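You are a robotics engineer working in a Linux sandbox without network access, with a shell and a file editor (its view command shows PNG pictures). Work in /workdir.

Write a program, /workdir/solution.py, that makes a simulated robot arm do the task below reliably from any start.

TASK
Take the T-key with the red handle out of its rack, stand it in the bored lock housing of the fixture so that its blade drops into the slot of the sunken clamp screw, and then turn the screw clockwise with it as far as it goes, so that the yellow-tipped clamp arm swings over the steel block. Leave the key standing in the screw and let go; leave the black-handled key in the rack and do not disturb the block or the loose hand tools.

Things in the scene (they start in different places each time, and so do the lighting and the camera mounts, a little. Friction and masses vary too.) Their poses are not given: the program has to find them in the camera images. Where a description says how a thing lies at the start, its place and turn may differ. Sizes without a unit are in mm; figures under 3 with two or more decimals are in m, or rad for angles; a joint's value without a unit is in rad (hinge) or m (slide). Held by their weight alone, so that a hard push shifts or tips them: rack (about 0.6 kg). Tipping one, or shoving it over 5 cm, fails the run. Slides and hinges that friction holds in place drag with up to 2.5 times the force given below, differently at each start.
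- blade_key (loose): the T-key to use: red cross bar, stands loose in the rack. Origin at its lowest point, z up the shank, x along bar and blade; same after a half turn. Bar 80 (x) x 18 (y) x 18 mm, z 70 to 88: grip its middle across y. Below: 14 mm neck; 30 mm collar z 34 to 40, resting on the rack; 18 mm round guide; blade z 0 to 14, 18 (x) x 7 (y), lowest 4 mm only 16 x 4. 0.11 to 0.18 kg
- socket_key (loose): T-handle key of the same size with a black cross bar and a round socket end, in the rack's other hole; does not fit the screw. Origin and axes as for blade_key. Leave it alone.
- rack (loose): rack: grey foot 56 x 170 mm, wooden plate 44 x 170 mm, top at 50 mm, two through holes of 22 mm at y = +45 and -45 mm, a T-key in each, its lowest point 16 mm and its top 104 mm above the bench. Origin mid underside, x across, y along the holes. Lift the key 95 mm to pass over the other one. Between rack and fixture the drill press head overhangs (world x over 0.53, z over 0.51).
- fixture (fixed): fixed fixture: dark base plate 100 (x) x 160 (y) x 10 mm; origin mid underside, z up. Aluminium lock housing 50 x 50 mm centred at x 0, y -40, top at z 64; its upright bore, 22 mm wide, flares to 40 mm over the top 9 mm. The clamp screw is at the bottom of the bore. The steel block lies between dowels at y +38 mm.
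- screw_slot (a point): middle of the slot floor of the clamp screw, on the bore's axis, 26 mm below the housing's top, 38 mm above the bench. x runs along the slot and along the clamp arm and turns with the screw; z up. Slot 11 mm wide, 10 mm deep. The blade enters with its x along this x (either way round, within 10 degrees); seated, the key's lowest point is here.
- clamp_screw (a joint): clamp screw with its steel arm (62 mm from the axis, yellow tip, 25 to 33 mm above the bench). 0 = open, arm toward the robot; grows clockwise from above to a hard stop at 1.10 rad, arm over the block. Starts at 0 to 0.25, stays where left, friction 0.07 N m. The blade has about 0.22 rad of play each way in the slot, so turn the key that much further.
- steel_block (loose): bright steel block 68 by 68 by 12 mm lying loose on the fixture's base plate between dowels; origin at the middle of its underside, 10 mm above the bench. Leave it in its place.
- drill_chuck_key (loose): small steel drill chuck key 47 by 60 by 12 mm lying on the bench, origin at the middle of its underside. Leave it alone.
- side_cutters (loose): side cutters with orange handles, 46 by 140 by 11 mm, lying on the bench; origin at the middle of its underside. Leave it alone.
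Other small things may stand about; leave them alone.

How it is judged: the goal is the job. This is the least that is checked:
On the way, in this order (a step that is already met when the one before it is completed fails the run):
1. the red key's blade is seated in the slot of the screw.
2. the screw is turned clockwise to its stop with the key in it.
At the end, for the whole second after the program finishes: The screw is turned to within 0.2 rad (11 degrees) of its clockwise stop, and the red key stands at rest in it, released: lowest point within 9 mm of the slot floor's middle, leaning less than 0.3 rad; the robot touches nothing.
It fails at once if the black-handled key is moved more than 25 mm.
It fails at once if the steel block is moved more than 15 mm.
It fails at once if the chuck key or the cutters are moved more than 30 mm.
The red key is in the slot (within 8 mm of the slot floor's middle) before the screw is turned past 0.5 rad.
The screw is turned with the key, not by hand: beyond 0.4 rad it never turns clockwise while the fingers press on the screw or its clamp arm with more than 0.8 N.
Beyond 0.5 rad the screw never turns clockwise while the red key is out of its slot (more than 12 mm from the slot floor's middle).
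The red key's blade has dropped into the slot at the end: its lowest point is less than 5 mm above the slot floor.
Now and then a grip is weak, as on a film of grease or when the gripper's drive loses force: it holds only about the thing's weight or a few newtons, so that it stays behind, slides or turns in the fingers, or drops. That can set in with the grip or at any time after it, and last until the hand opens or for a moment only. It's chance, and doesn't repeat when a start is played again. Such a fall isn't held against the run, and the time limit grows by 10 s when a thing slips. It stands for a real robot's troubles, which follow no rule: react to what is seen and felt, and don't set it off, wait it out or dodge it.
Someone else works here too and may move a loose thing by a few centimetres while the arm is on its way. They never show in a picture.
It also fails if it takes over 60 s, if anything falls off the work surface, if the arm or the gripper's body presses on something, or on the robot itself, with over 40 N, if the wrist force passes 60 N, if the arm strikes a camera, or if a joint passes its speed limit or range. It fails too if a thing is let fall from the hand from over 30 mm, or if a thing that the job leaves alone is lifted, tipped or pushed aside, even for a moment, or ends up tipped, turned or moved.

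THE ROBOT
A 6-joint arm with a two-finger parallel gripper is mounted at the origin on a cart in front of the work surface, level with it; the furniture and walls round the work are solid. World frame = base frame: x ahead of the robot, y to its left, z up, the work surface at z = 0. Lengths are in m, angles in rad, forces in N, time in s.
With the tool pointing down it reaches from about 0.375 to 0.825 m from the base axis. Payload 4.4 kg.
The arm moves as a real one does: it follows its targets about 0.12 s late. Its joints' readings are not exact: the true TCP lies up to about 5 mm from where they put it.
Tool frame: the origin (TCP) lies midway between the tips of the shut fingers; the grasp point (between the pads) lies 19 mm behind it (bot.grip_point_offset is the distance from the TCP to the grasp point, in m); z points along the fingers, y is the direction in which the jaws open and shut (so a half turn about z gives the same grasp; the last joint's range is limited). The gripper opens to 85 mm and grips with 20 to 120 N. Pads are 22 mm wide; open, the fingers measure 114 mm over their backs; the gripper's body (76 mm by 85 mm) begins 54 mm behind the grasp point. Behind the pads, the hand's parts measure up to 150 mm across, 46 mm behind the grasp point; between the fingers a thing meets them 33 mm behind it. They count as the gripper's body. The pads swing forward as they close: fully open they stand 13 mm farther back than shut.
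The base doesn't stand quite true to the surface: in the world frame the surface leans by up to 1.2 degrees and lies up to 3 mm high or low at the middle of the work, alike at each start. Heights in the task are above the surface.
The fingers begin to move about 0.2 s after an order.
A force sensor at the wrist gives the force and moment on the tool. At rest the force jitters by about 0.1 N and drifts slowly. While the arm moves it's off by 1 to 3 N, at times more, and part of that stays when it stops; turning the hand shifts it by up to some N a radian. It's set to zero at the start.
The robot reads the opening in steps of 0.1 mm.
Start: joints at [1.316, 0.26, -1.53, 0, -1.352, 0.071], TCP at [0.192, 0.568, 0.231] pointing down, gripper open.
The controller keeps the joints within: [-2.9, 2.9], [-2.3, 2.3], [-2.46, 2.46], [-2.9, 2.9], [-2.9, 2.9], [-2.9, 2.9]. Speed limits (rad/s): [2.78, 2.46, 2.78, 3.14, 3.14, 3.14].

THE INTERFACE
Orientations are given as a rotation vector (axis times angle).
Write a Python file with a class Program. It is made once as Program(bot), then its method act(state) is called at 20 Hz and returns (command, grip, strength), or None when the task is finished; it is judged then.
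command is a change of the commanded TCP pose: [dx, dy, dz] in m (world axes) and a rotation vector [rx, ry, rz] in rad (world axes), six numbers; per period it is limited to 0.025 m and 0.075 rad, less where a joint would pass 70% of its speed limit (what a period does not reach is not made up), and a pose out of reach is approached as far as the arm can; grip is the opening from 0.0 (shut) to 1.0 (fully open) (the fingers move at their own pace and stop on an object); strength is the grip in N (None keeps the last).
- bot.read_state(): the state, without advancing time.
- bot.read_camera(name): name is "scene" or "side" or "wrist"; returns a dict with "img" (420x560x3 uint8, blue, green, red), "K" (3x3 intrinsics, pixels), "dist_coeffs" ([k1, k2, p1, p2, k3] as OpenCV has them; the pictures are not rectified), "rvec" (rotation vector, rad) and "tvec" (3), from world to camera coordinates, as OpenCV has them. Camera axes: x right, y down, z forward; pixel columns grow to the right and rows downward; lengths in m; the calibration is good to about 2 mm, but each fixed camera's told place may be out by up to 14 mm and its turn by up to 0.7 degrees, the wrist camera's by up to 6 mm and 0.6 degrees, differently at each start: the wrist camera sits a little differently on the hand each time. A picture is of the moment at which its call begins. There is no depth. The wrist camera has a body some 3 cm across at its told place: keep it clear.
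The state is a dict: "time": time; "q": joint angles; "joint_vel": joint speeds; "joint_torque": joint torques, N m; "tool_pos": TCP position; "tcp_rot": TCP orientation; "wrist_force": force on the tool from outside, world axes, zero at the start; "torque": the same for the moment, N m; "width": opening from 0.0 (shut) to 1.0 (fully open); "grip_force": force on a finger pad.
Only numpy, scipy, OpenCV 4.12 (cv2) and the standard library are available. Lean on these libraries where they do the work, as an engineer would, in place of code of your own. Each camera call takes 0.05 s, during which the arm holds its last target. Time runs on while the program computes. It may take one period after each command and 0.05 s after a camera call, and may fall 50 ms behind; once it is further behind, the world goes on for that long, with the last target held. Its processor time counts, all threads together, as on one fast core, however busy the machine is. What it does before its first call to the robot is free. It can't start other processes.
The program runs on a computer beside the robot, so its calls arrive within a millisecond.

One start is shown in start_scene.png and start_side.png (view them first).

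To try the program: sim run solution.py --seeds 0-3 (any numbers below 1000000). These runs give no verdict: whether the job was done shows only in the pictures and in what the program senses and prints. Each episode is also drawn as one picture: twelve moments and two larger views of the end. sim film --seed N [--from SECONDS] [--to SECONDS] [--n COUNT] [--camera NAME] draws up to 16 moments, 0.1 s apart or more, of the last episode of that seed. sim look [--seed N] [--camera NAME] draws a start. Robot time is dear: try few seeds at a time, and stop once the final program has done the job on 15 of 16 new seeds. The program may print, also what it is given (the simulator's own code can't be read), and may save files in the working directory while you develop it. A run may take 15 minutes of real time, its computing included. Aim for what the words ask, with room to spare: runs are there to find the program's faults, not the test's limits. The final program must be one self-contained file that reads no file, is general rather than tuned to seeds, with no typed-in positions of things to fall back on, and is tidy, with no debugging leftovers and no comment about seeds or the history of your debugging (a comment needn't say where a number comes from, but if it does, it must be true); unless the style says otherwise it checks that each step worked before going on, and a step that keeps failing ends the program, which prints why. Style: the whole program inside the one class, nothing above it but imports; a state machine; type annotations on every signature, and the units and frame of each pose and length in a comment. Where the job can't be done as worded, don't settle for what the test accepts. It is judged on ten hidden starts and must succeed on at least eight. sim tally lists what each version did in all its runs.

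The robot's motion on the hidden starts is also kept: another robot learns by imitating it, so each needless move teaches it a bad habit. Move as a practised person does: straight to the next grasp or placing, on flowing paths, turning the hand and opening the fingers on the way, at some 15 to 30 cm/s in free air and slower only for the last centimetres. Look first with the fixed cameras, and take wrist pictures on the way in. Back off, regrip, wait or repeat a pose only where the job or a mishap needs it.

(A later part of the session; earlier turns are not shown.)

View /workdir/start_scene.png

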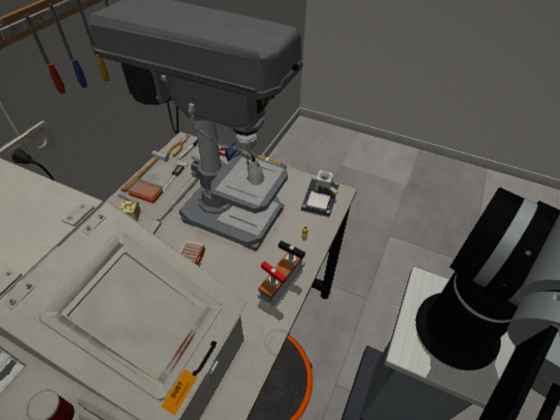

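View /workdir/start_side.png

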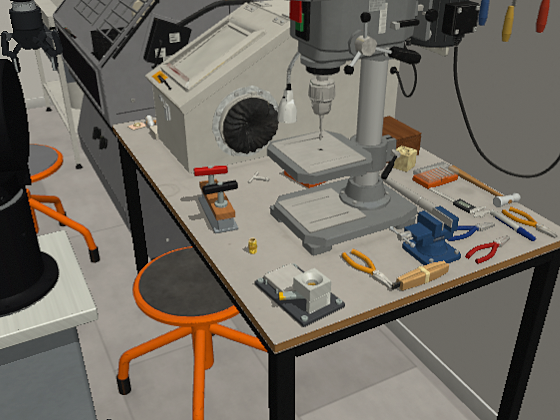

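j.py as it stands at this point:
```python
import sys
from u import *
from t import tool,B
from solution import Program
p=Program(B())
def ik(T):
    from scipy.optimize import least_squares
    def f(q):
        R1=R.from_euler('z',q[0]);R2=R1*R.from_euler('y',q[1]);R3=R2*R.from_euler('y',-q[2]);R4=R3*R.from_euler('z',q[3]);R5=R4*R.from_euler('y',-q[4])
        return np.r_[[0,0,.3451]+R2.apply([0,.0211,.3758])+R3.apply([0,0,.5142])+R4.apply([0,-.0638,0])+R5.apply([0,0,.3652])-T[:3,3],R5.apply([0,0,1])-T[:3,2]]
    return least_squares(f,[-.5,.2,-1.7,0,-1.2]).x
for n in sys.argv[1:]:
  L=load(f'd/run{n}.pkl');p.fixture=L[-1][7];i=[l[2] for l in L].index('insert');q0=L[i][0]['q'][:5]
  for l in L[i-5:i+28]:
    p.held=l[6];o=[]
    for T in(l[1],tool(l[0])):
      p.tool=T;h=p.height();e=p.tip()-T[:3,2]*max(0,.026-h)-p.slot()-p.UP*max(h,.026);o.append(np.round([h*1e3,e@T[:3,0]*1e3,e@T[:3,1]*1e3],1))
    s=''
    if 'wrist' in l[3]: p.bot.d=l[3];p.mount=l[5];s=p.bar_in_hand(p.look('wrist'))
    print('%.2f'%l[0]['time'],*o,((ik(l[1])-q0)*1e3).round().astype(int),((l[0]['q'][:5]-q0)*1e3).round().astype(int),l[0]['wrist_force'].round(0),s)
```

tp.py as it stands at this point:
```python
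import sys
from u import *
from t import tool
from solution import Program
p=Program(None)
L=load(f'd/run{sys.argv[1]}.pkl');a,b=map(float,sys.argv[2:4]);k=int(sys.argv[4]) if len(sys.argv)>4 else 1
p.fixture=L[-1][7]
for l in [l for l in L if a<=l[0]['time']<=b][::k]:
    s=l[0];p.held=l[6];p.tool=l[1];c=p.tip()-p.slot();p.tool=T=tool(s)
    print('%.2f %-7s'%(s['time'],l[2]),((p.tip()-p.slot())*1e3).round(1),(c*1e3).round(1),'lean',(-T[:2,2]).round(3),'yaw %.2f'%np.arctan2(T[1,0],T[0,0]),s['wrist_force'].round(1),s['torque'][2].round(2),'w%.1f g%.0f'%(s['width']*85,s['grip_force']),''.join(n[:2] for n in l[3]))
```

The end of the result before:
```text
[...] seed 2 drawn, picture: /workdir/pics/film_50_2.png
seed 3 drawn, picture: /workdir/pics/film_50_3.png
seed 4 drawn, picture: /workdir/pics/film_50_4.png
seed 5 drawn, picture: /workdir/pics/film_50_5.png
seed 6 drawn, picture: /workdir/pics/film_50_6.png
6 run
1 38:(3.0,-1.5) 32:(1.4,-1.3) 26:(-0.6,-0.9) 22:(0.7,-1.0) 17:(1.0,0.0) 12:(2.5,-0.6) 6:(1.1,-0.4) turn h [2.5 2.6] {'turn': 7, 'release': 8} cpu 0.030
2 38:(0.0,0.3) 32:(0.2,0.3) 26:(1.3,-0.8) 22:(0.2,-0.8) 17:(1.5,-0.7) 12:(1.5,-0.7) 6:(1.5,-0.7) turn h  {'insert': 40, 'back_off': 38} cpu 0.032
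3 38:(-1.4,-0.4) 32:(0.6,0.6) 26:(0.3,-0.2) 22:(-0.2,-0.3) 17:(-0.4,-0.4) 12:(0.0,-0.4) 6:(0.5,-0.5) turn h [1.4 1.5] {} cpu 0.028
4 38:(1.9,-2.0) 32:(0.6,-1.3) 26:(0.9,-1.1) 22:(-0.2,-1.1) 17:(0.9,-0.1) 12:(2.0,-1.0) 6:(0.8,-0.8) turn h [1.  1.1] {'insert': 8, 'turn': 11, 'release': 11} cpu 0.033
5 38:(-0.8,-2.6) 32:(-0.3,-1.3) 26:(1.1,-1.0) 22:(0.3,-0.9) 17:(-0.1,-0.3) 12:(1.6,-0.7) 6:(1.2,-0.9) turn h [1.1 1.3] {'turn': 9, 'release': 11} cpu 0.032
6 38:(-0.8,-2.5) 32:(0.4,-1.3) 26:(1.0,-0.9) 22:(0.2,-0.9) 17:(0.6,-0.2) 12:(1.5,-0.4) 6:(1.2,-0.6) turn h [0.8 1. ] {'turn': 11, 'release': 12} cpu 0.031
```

```bash
cd /workdir; python3 j.py 4; python3 tp.py 2 7.2 13.3 | cut -c1-140
```

```text
7.17 [ 48.9 -11.    5.2] [ 50.7 -23.5  10.7] [ -4 -14 -15  -1  -3] [-10 -42 -44  -3  -9] [ 1.  0. -1.] 
7.22 [47.9 -7.4  3.5] [ 49.8 -20.4   9.2] [-2 -5 -7  0 -1] [ -8 -35 -37  -3  -8] [-0.  0. -2.] 
7.28 [47.1 -4.   1.9] [ 49.4 -16.6   7.4] [0 3 1 1 0] [ -6 -26 -28  -2  -5] [ 0.  1. -1.] 
7.33 [46.4 -1.7  0.8] [ 49.2 -12.3   5.4] [1 9 7 1 1] [ -4 -18 -19  -1  -3] [ 1.  1. -1.] 
7.38 [44.6 -1.4  0.6] [48.9 -8.   3.5] [ 3 17 13 -4 -3] [-2 -9 -9  0 -1] [ 0.  0. -2.] 
7.42 [42.1 -0.1  0. ] [48.3 -4.2  1.9] [ 7 29 22 -9 -6] [0 0 0 0 0] [ 1.  1. -1.] 
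7.47 [40. -0. -0.] [47.2 -1.7  0.5] [  9  37  28 -13  -9] [2 8 8 0 0] [ 0.  0. -1.] 
7.53 [38. -0. -0.] [45.7  0.2 -1.1] [ 12  45  33 -18 -13] [ 4 16 14  0  0] [ 0.  0. -1.] 
7.58 [36.  0. -0.] [43.7  1.8 -2.6] [ 15  52  39 -23 -17] [ 7 25 20 -1  0] [ 0.  1. -1.] 
7.62 [34.  0. -0.] [41.6  2.9 -2.6] [ 17  60  45 -27 -21] [10 33 26 -7 -1] [ 1.  0. -1.] 
7.67 [32. -0. -0.] [39.1  2.2 -2.1] [ 20  68  51 -32 -25] [ 12  42  32 -13  -6] [ 1.  1. -1.] 
7.72 [30.  0. -0.] [36.7  1.5 -1.8] [ 22  76  56 -36 -29] [ 15  50  38 -19 -12] [ 1.  1. -1.] 
7.78 [28. -0. -0.] [34.4  1.  -1.6] [ 25  84  62 -41 -33] [ 18  59  43 -24 -16] [ 1.  0. -2.] 
7.83 [26. -0. -0.] [32.3  0.6 -1.3] [ 27  92  68 -45 -37] [ 20  66  49 -29 -21] [ 1.  0. -2.] 
7.88 [24.  0. -0.] [30.3  0.4 -1.1] [ 27  95  67 -45 -33] [ 23  74  54 -34 -26] [ 1.  1. -1.] 
7.92 [22. -0. -0.] [28.5  0.4 -1. ] [ 27  98  66 -45 -30] [ 25  82  60 -39 -30] [ 0.  1. -1.] 
7.97 [20. -0. -0.] [26.6  0.9 -1.1] [ 27  98  63 -44 -23] [ 27  89  65 -43 -32] [ 0.  1. -2.] 
8.03 [18. -0. -0.] [24.4  0.9 -1.3] [ 27 101  62 -44 -20] [ 28  95  68 -44 -32] [ 1.  1. -1.] 
8.07 [16. -0. -0.] [22.1 -0.2 -1.1] [ 40 134 100 -66 -58] [ 29  99  68 -44 -32] [ 0.  0. -3.] 
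8.12 [14.  0. -0.] [20.9 -0.8 -1. ] [ 42 142 106 -71 -62] [ 29 101  68 -44 -32] [ 1.  1. -2.] 
8.18 [12.  0. -0.] [19.9 -0.6  0.1] [ 44 151 112 -75 -67] [ 30 105  71 -50 -33] [ 1. -1. -2.] 
8.22 [10. -0. -0.] [19.3 -1.3  1.2] [ 47 159 119 -79 -71] [ 35 114  81 -61 -45] [-0.  1. -1.] 
8.28 [ 8. -0. -0.] [18.2 -0.1  0.5] [ 49 167 125 -82 -75] [ 40 127  95 -69 -56] [ 0.  1. -1.] 
8.32 [ 6. -0. -0.] [15.9  1.8 -0.7] [ 51 175 131 -86 -80] [ 44 142 109 -74 -63] [-5.  2.  0.] 
8.38 [ 4.3  0.  -0. ] [12.2  2.  -1. ] [ 53 182 136 -89 -84] [ 47 156 120 -78 -69] [-6.  2. -0.] 
8.43 [ 3.2 -0.   0. ] [ 7.9  1.3 -0.9] [ 54 187 140 -92 -86] [ 50 169 127 -82 -74] [-4.  1. -1.] 
8.47 [ 2.5  0.  -0. ] [ 3.8  0.2 -0.8] [ 55 190 142 -93 -88] [ 52 180 132 -86 -77] [-0.  1. -2.] 
8.53 [ 2.1 -0.   0. ] [ 0.8 -1.  -0.6] [ 55 192 143 -94 -89] [ 53 187 135 -88 -81] [-0.  0. -3.] 
8.57 [ 1.8 -0.  -0. ] [-0.8 -1.5 -0.4] [ 55 193 144 -94 -89] [ 54 192 138 -91 -83] [0. 0. 9.] [ 0.0016  0.     -0.0319]
8.68 [1.2 0.  0. ] [-0.  -0.7 -0.5] [ 56 195 146 -95 -91] [ 56 194 142 -93 -87] [ 1. -0. -1.] 
8.72 [1.2 0.  0. ] [ 0.3 -0.5 -0.5] [ 56 195 146 -95 -91] [ 56 194 143 -94 -88] [ 1.  0. -1.] 
8.78 [1.2 0.  0. ] [ 0.4 -0.7 -0.3] [ 56 195 146 -95 -91] [ 56 194 143 -95 -89] [ 1.  0. -1.] 
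8.82 [1.2 0.  0. ] [ 0.6 -0.8 -0.1] [ 56 195 146 -95 -91] [ 56 194 144 -95 -89] [ 0.  0. -2.] 
7.22 insert  [ 0.9  0.2 30.5] [ 0.4  0.4 24. ] lean [-0.059  0.017] yaw -0.65 [-0.5  0.1 -1. ] -0.01 w17.6 g24 
7.27 insert  [ 1.6  0.  29. ] [ 0.5  0.4 22. ] lean [-0.056  0.018] yaw -0.65 [-0.5 -0.6 -0.4] -0.02 w17.6 g24 
7.32 insert  [ 2.1  0.  27.2] [ 0.6  0.3 20. ] lean [-0.052  0.019] yaw -0.65 [-0.7 -0.6 -1. ] -0.0 w17.6 g24 
7.37 insert  [ 1.8  0.5 25.1] [ 0.7  0.3 18. ] lean [-0.049  0.018] yaw -0.65 [-0.1  0.2 -1. ] -0.01 w17.6 g24 
7.42 insert  [ 0.9  1.1 22.9] [ 0.8  0.3 16. ] lean [-0.045  0.016] yaw -0.65 [ 0.  -0.3 -1.3] 0.0 w17.6 g24 
7.47 insert  [ 1.3  0.8 21.3] [ 0.5  0.2 14. ] lean [-0.046  0.016] yaw -0.65 [-0.2 -0.1 -1.4] -0.02 w17.6 g24 
7.52 insert  [ 2.2 -0.  20.4] [ 0.6  0.4 22.3] lean [-0.047  0.018] yaw -0.65 [-3.7  3.9 27.1] 0.04 w17.7 g28 
7.57 back_off [ 2.2 -1.  19.7] [ 0.5  0.5 30.2] lean [-0.043  0.021] yaw -0.65 [-8.2  6.3 37.3] 0.04 w17.7 g29 wr
7.67 back_off [ 1.7  0.  20.3] [ 0.4  0.6 34.2] lean [-0.026  0.02 ] yaw -0.65 [-3.7  0.3 -2.3] -0.03 w17.6 g24 
7.72 back_off [ 2.6 -0.2 21.3] [ 0.3  0.7 38.2] lean [-0.026  0.02 ] yaw -0.65 [-1.9 -1.6 -2.2] -0.03 w17.6 g24 
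7.77 back_off [ 2.9 -0.2 23.8] [ 0.2  0.8 45.1] lean [-0.031  0.02 ] yaw -0.64 [-4.   1.  -2.9] -0.02 w17.6 g24 wr
7.87 back_off [ 1.7  2.1 33.2] [ 0.1  0.9 46.3] lean [-0.051  0.016] yaw -0.64 [-1.8  0.  -1.5] 0.02 w17.6 g24 
7.92 back_off [ 1.7  1.8 39.2] [ 0.1  0.9 46.2] lean [-0.064  0.018] yaw -0.64 [-0.2 -0.7 -1.3] 0.02 w17.6 g24 
7.97 insert  [ 1.8  1.4 45.3] [ 0.2  0.8 45. ] lean [-0.079  0.02 ] yaw -0.64 [-0.4 -0.8 -0.8] -0.01 w17.6 g24 
8.02 insert  [ 1.5  0.7 50.9] [ 0.2  0.8 44. ] lean [-0.089  0.022] yaw -0.65 [-0.6 -0.2 -0. ] -0.01 w17.6 g24 
8.07 insert  [ 1.9 -0.3 54.7] [ 0.2  0.8 43. ] lean [-0.096  0.025] yaw -0.65 [-1.1  0.4  0.7] -0.01 w17.6 g24 
8.12 insert  [ 2.5 -0.9 55.7] [ 0.1  0.8 42. ] lean [-0.098  0.027] yaw -0.65 [0.4 0.  0.4] -0.0 w17.6 g24 
8.17 insert  [ 1.9 -0.6 53.9] [ 0.1  0.8 41. ] lean [-0.096  0.025] yaw -0.65 [ 0.  -0.9 -0.4] 0.01 w17.6 g24 
8.22 insert  [ 0.5  0.3 50.1] [ 0.1  0.7 40. ] lean [-0.09   0.022] yaw -0.65 [-0.5 -0.5 -0.8] 0.0 w17.6 g24 
8.27 insert  [-1.4  1.4 45.2] [ 0.1  0.7 39. ] lean [-0.083  0.018] yaw -0.65 [-0.6 -0.3 -1.5] -0.0 w17.6 g24 
8.32 insert  [-3.2  2.4 40.2] [ 0.1  0.7 38. ] lean [-0.076  0.014] yaw -0.65 [-0.3  0.  -1.8] 0.01 w17.6 g24 
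8.37 insert  [-4.2  3.  36.3] [ 0.1  0.7 37. ] lean [-0.07  0.01] yaw -0.65 [-0.6 -0.2 -1.7] 0.0 w17.6 g24 
8.42 insert  [-4.3  3.1 33.8] [ 0.1  0.7 36. ] lean [-0.066  0.008] yaw -0.65 [ 0.3 -0.4 -1.9] -0.0 w17.6 g24 
8.47 insert  [-3.9  2.4 32.7] [ 0.1  0.7 35. ] lean [-0.064  0.01 ] yaw -0.65 [ 0.6 -0.8 -1.7] 0.0 w17.6 g24 
8.52 insert  [-2.9  1.8 32.7] [ 0.   0.6 34. ] lean [-0.063  0.012] yaw -0.65 [-0.  -0.7 -1.4] -0.0 w17.6 g24 
8.57 insert  [-1.6  1.3 33.2] [ 0.   0.6 33. ] lean [-0.063  0.013] yaw -0.65 [-0.  -0.6 -1.7] 0.01 w17.6 g24 
8.62 insert  [-0.4  0.9 33.9] [ 0.   0.6 32. ] lean [-0.063  0.015] yaw -0.65 [-0.3 -0.7 -1.7] -0.0 w17.6 g24 
8.67 insert  [ 0.5  0.7 34.3] [ 0.   0.6 31. ] lean [-0.063  0.017] yaw -0.65 [ 0.1 -0.3 -1. ] -0.01 w17.6 g24 
8.72 insert  [ 1.1  0.5 34.4] [-0.   0.6 30. ] lean [-0.063  0.018] yaw -0.65 [-0.1 -0.4 -1.4] 0.01 w17.6 g24 
8.77 insert  [ 1.4  0.3 34. ] [-0.   0.6 29. ] lean [-0.062  0.019] yaw -0.65 [-0.2 -0.5 -1.4] 0.01 w17.6 g24 
8.82 insert  [ 1.6  0.3 33.1] [-0.   0.5 28. ] lean [-0.06   0.019] yaw -0.65 [ 0.1 -0.8 -1.2] -0.01 w17.6 g24 
8.87 insert  [ 1.6  0.2 31.9] [-0.   0.5 27. ] lean [-0.057  0.02 ] yaw -0.65 [-0.1 -0.3 -0.8] 0.01 w17.6 g24 
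8.92 insert  [ 1.5  0.2 30.5] [-0.1  0.5 26. ] lean [-0.055  0.019] yaw -0.65 [ 0.  -0.3 -1.4] 0.0 w17.6 g24 
8.97 insert  [ 1.4  0.2 29. ] [-0.   0.5 25. ] lean [-0.052  0.019] yaw -0.65 [-0.1 -0.2 -1.7] -0.0 w17.6 g24 
9.02 insert  [ 1.3  0.2 27.5] [ 0.   0.5 24. ] lean [-0.049  0.019] yaw -0.65 [-0.5 -0.4 -1.1] 0.01 w17.6 g24 
9.07 insert  [ 1.2  0.3 26.2] [ 0.1  0.5 23. ] lean [-0.047  0.019] yaw -0.65 [ 0.  -0.4 -1.3] -0.01 w17.6 g24 
9.12 insert  [ 0.9  0.6 24.9] [ 0.1  0.4 22. ] lean [-0.045  0.018] yaw -0.65 [ 0.1 -0.2 -0.9] -0.01 w17.6 g24 
9.17 insert  [ 0.4  0.8 23.8] [ 0.2  0.4 21. ] lean [-0.043  0.017] yaw -0.65 [-0.1 -0.9 -1.6] -0.0 w17.6 g24 
9.22 insert  [ 0.2  0.9 23.2] [ 0.2  0.4 20. ] lean [-0.042  0.017] yaw -0.65 [-0.1 -0.5 -1.7] -0.0 w17.6 g24 
9.27 insert  [ 0.   1.  22.9] [ 0.3  0.4 19. ] lean [-0.042  0.016] yaw -0.65 [-0.1 -0.6 -1.4] 0.0 w17.6 g24 
9.32 insert  [-0.   1.  22.7] [ 0.3  0.4 18. ] lean [-0.041  0.016] yaw -0.65 [-0.6 -0.4 -1.2] -0.0 w17.6 g24 
9.37 insert  [ 1.   0.4 22.6] [ 0.4  0.4 17. ] lean [-0.044  0.018] yaw -0.65 [-0.2 -0.  -1.1] -0.0 w17.6 g24 
9.42 insert  [ 2.5 -0.4 22.6] [ 0.4  0.3 16. ] lean [-0.047  0.02 ] yaw -0.65 [-2.8  1.  -0.5] 0.0 w17.6 g24 
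9.47 insert  [ 3.  -0.7 22.4] [ 0.2  0.3 15. ] lean [-0.049  0.02 ] yaw -0.65 [-4.5  2.5 -0.1] 0.03 w17.6 g25 
9.52 insert  [ 3.3 -0.9 21.8] [ 0.1  0.3 14. ] lean [-0.049  0.021] yaw -0.65 [-4.4  1.8  0. ] 0.01 w17.6 g25 
9.57 insert  [ 2.8 -0.9 20.4] [ 0.2  0.4 22.3] lean [-0.046  0.021] yaw -0.65 [-6.8  6.5 39.2] 0.06 w17.7 g30 
9.62 back_off [ 1.3 -1.1 18.6] [-0.3  0.6 30.2] lean [-0.036  0.023] yaw -0.65 [ 3.1 -3.1  0.4] 0.0 w17.6 g25 wr
9.72 back_off [-0.6  1.6 16.4] [-0.5  0.7 34.1] lean [-0.018  0.016] yaw -0.65 [ 0.4  0.2 -1.7] 0.01 w17.6 g25 
9.77 back_off [-0.5  1.6 17.2] [-0.8  0.8 38.1] lean [-0.018  0.016] yaw -0.64 [-0.2  0.8 -3.5] -0.0 w17.6 g25 
9.82 back_off [ 0.1  1.1 20.7] [-1.2  0.9 45. ] lean [-0.024  0.018] yaw -0.64 [-0.1 -1.4 -3. ] 0.01 w17.6 g25 wr
9.92 back_off [ 0.1  2.2 32.4] [-1.4  0.9 46.3] lean [-0.047  0.016] yaw -0.64 [-0.5 -0.8 -1.5] 0.01 w17.6 g25 
9.97 back_off [-0.4  2.2 39. ] [-1.3  0.9 46.1] lean [-0.059  0.017] yaw -0.64 [-0.6 -0.9 -0.3] 0.01 w17.6 g25 
10.02 insert  [-0.2  1.7 45.4] [-1.3  0.9 45. ] lean [-0.074  0.019] yaw -0.64 [-1.   0.6  0.1] -0.0 w17.6 g25 
10.07 insert  [-0.3  0.8 50.9] [-1.3  0.9 44. ] lean [-0.084  0.022] yaw -0.65 [-0.8 -0.4  0.4] -0.01 w17.6 g25 
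10.12 insert  [ 0.1 -0.1 54.6] [-1.3  0.9 43. ] lean [-0.091  0.025] yaw -0.65 [-0.4 -0.8 -0.7] -0.0 w17.6 g25 
10.17 insert  [ 0.7 -0.6 55.4] [-1.3  0.9 42. ] lean [-0.093  0.026] yaw -0.65 [ 0.4 -0.4 -0.5] 0.03 w17.6 g25 
10.22 insert  [ 0.1 -0.3 53.5] [-1.3  0.9 41. ] lean [-0.091  0.025] yaw -0.65 [-0.  -0.7 -0.4] 0.01 w17.6 g25 
10.27 insert  [-1.2  0.5 49.7] [-1.3  0.8 40. ] lean [-0.085  0.022] yaw -0.65 [ 0.1 -1.  -0.8] 0.0 w17.6 g25 
10.32 insert  [-3.   1.6 44.9] [-1.3  0.8 39. ] lean [-0.078  0.018] yaw -0.65 [ 0.3 -0.6 -1.7] 0.02 w17.6 g25 
10.37 insert  [-4.9  2.7 39.9] [-1.4  0.8 38. ] lean [-0.071  0.013] yaw -0.65 [-0.5 -0.8 -1.6] -0.01 w17.6 g25 
10.42 insert  [-6.1  3.3 35.9] [-1.4  0.8 37. ] lean [-0.065  0.01 ] yaw -0.65 [-0.7 -0.4 -1.6] 0.01 w17.6 g25 
10.47 insert  [-6.2  3.5 33.5] [-1.4  0.8 36. ] lean [-0.062  0.008] yaw -0.65 [-0.6  0.  -2.1] 0.01 w17.6 g25 
10.52 insert  [-5.7  3.  32.5] [-1.4  0.7 35. ] lean [-0.059  0.009] yaw -0.65 [-0.3 -0.1 -1.9] 0.01 w17.6 g25 
10.57 insert  [-4.8  2.1 32.6] [-1.4  0.7 34. ] lean [-0.058  0.011] yaw -0.65 [-0.4 -0.4 -1.8] 0.0 w17.6 g25 
10.62 insert  [-3.5  1.6 33.2] [-1.4  0.7 33. ] lean [-0.059  0.013] yaw -0.65 [ 0.  -0.2 -1.6] -0.01 w17.6 g25 
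10.67 insert  [-2.3  1.2 33.9] [-1.4  0.7 32. ] lean [-0.059  0.015] yaw -0.65 [ 0.3  0.1 -1.4] -0.0 w17.6 g25 
10.72 insert  [-1.4  0.9 34.3] [-1.4  0.7 31. ] lean [-0.059  0.016] yaw -0.65 [ 0.4  0.4 -1. ] -0.01 w17.6 g25 
10.77 insert  [-0.8  0.8 34.4] [-1.5  0.7 30. ] lean [-0.059  0.018] yaw -0.65 [ 0.2 -0.2 -1.1] -0.01 w17.6 g25 
10.82 insert  [-0.5  0.7 34. ] [-1.5  0.6 29. ] lean [-0.057  0.018] yaw -0.65 [ 0.  -0.5 -0.9] -0.0 w17.6 g25 
10.87 insert  [-0.4  0.7 33.1] [-1.5  0.6 28. ] lean [-0.055  0.019] yaw -0.65 [-0.2 -0.5 -1.1] 0.01 w17.6 g25 
10.92 insert  [-0.5  0.7 31.8] [-1.5  0.6 27. ] lean [-0.053  0.019] yaw -0.65 [-0.1 -0.5 -0.8] 0.01 w17.6 g25 
10.97 insert  [-0.6  0.7 30.4] [-1.5  0.6 26. ] lean [-0.05   0.018] yaw -0.65 [-0.  -0.2 -1.2] -0.0 w17.6 g25 
11.02 insert  [-0.7  0.7 28.9] [-1.5  0.6 25. ] lean [-0.048  0.018] yaw -0.65 [-0.2 -0.5 -1. ] 0.01 w17.6 g25 
11.07 insert  [-0.8  0.7 27.5] [-1.4  0.6 24. ] lean [-0.045  0.018] yaw -0.65 [-0.4 -0.5 -0.9] -0.01 w17.6 g25 
11.12 insert  [-1.   0.8 26.1] [-1.4  0.5 23. ] lean [-0.043  0.018] yaw -0.65 [-0.5 -0.1 -0.9] -0.01 w17.6 g25 
11.17 insert  [-1.3  1.1 24.8] [-1.3  0.5 22. ] lean [-0.041  0.017] yaw -0.65 [-0.1  0.1 -1.1] -0.0 w17.6 g25 
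11.22 insert  [-1.7  1.3 23.8] [-1.3  0.5 21. ] lean [-0.039  0.016] yaw -0.65 [-0.2 -0.1 -0.9] -0.0 w17.6 g25 
11.27 insert  [-1.6  1.2 23.2] [-1.3  0.5 20. ] lean [-0.039  0.016] yaw -0.65 [-0.4  0.  -1.1] -0.0 w17.6 g25 
11.32 insert  [-0.7  0.7 23. ] [-1.2  0.5 19. ] lean [-0.041  0.017] yaw -0.65 [-0.4 -0.4 -0.9] 0.0 w17.6 g25 
11.37 insert  [-0.   0.2 22.8] [-1.2  0.5 18. ] lean [-0.043  0.018] yaw -0.65 [-0.3 -0.6 -1. ] 0.01 w17.6 g25 
11.42 insert  [ 0.6 -0.1 22.6] [-1.1  0.4 17. ] lean [-0.044  0.019] yaw -0.65 [-0.1 -0.3 -0.7] -0.0 w17.6 g25 
11.47 insert  [ 1.2 -0.4 22.2] [-1.1  0.4 16. ] lean [-0.045  0.02 ] yaw -0.65 [-0.3 -0.5 -1. ] -0.01 w17.6 g25 
11.52 insert  [ 1.6 -0.7 21.6] [-1.3  0.4 15. ] lean [-0.046  0.02 ] yaw -0.65 [-0.1 -0.5 -1.3] -0.0 w17.6 g25 
11.57 insert  [ 1.9 -0.9 20.8] [-1.3  0.4 14. ] lean [-0.046  0.02 ] yaw -0.65 [ 0.2 -0.3  0.9] 0.0 w17.6 g25 
11.62 insert  [ 1.4 -1.4 19.7] [-1.2  0.5 21.7] lean [-0.042  0.022] yaw -0.65 [-3.1  4.9 32.5] 0.08 w17.7 g30 
11.67 back_off [ 0.6 -1.3 17.9] [-3.1  0.8 29.2] lean [-0.034  0.023] yaw -0.65 [ 0.1 -0.6 -1.8] -0.0 w17.6 g25 wr
11.77 back_off [-1.8  1.5 16.1] [-4.   0.9 32.9] lean [-0.016  0.017] yaw -0.65 [ 0.4  0.  -1.5] 0.01 w17.6 g25 
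11.82 back_off [-1.7  1.4 17.3] [-5.   1.  36.7] lean [-0.016  0.017] yaw -0.64 [ 0.2  0.6 -2.6] -0.01 w17.6 g25 
11.87 back_off [-1.2  0.6 20.8] [-6.8  1.2 44. ] lean [-0.022  0.019] yaw -0.64 [ 0.6 -1.3 -1.9] -0.01 w17.6 g25 wr
11.97 back_off [-2.2  1.4 31.8] [-7.2  1.3 45.6] lean [-0.042  0.018] yaw -0.64 [ 0.3  0.5 -0.5] 0.01 w17.6 g25 
12.02 back_off [-3.6  1.8 37.7] [-7.2  1.3 45.8] lean [-0.053  0.019] yaw -0.64 [-0.1 -0.3 -1.4] -0.01 w17.6 g25 
12.07 insert  [-5.4  2.2 43.5] [-7.3  1.3 45. ] lean [-0.064  0.019] yaw -0.64 [-0.4  0.5 -1.3] 0.01 w17.6 g25 
12.12 insert  [-6.1  1.5 48.8] [-7.3  1.3 44. ] lean [-0.075  0.021] yaw -0.65 [-0.5 -0.1 -1.7] -0.01 w17.6 g25 
12.17 insert  [-6.1  0.6 52.7] [-7.3  1.2 43. ] lean [-0.082  0.024] yaw -0.65 [-0.3  0.3 -1.2] 0.01 w17.6 g25 
12.22 insert  [-5.6 -0.1 54.4] [-7.3  1.2 42. ] lean [-0.086  0.026] yaw -0.65 [ 0.6 -0.9  0.5] -0.0 w17.6 g25 
12.27 insert  [-5.7 -0.  53.3] [-7.3  1.2 41. ] lean [-0.085  0.025] yaw -0.65 [ 0.6 -1.   0. ] 0.0 w17.6 g25 
12.32 insert  [-6.7  0.6 50.2] [-7.3  1.2 40. ] lean [-0.081  0.023] yaw -0.65 [ 0.4 -0.4 -0.3] -0.0 w17.6 g25 
12.37 insert  [-8.3  1.5 45.9] [-7.3  1.2 39. ] lean [-0.074  0.019] yaw -0.65 [-0.3  0.4 -0.9] 0.01 w17.6 g25 
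12.42 insert  [-10.1   2.6  41.1] [-7.3  1.2 38. ] lean [-0.067  0.015] yaw -0.65 [-0.3 -0.1 -1. ] 0.0 w17.6 g25 
12.47 insert  [-11.6   3.5  36.8] [-7.4  1.1 37. ] lean [-0.061  0.011] yaw -0.65 [-0.5 -0.8 -1.7] 0.0 w17.6 g25 
12.52 insert  [-12.2   3.9  33.9] [-7.4  1.1 36. ] lean [-0.057  0.009] yaw -0.65 [ 0.2 -0.9 -2.2] 0.0 w17.6 g25 
12.57 insert  [-11.9   3.8  32.4] [-7.4  1.1 35. ] lean [-0.055  0.008] yaw -0.65 [-0.  -0.  -2.1] 0.01 w17.6 g25 
12.62 insert  [-11.2   3.   32.2] [-7.4  1.1 34. ] lean [-0.054  0.009] yaw -0.65 [-0.3 -0.9 -1.5] 0.02 w17.6 g25 
12.67 insert  [-10.1   2.2  32.7] [-7.4  1.1 33. ] lean [-0.054  0.012] yaw -0.65 [-0.2 -0.7 -1. ] 0.0 w17.6 g25 
12.72 insert  [-8.9  1.7 33.4] [-7.4  1.1 32. ] lean [-0.054  0.014] yaw -0.65 [ 0.1 -0.6 -0.8] -0.01 w17.6 g25 
12.77 insert  [-7.9  1.4 33.9] [-7.4  1.  31. ] lean [-0.054  0.016] yaw -0.65 [ 0.1 -0.2 -0.9] -0.0 w17.6 g25 
12.82 insert  [-7.2  1.2 34.1] [-7.4  1.  30. ] lean [-0.054  0.017] yaw -0.65 [-0.3 -0.1 -0.8] -0.0 w17.6 g25 
12.87 insert  [-6.9  1.2 33.7] [-7.5  1.  29. ] lean [-0.053  0.018] yaw -0.65 [-0.5  0.1 -0.7] 0.0 w17.6 g25 
12.92 insert  [-6.8  1.2 33. ] [-7.5  1.  28. ] lean [-0.051  0.018] yaw -0.65 [-0.7 -0.3 -1. ] 0.02 w17.6 g25 
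12.97 insert  [-6.8  1.2 31.8] [-7.5  1.  27. ] lean [-0.049  0.018] yaw -0.65 [-0.1 -0.4 -1. ] -0.0 w17.6 g25 
13.02 insert  [-7.   1.3 30.4] [-7.5  1.  26. ] lean [-0.046  0.018] yaw -0.65 [-0.2 -0.1 -1.2] 0.01 w17.6 g25 
13.07 insert  [-7.2  1.4 29. ] [-7.5  0.9 25. ] lean [-0.043  0.018] yaw -0.65 [ 0.1 -0.1 -1.4] 0.01 w17.6 g25 
13.12 insert  [-7.3  1.4 27.5] [-7.4  0.9 24. ] lean [-0.041  0.017] yaw -0.65 [-0.  -0.3 -1.1] -0.01 w17.6 g25 
13.17 insert  [-7.5  1.4 26.2] [-7.4  0.9 23. ] lean [-0.038  0.017] yaw -0.65 [-0.1 -0.4 -1. ] -0.0 w17.6 g25 
13.22 insert  [-7.4  1.3 25.2] [-7.4  0.9 23. ] lean [-0.036  0.017] yaw -0.65 [-0.5 -0.1 15. ] 0.0 w17.6 g27
```

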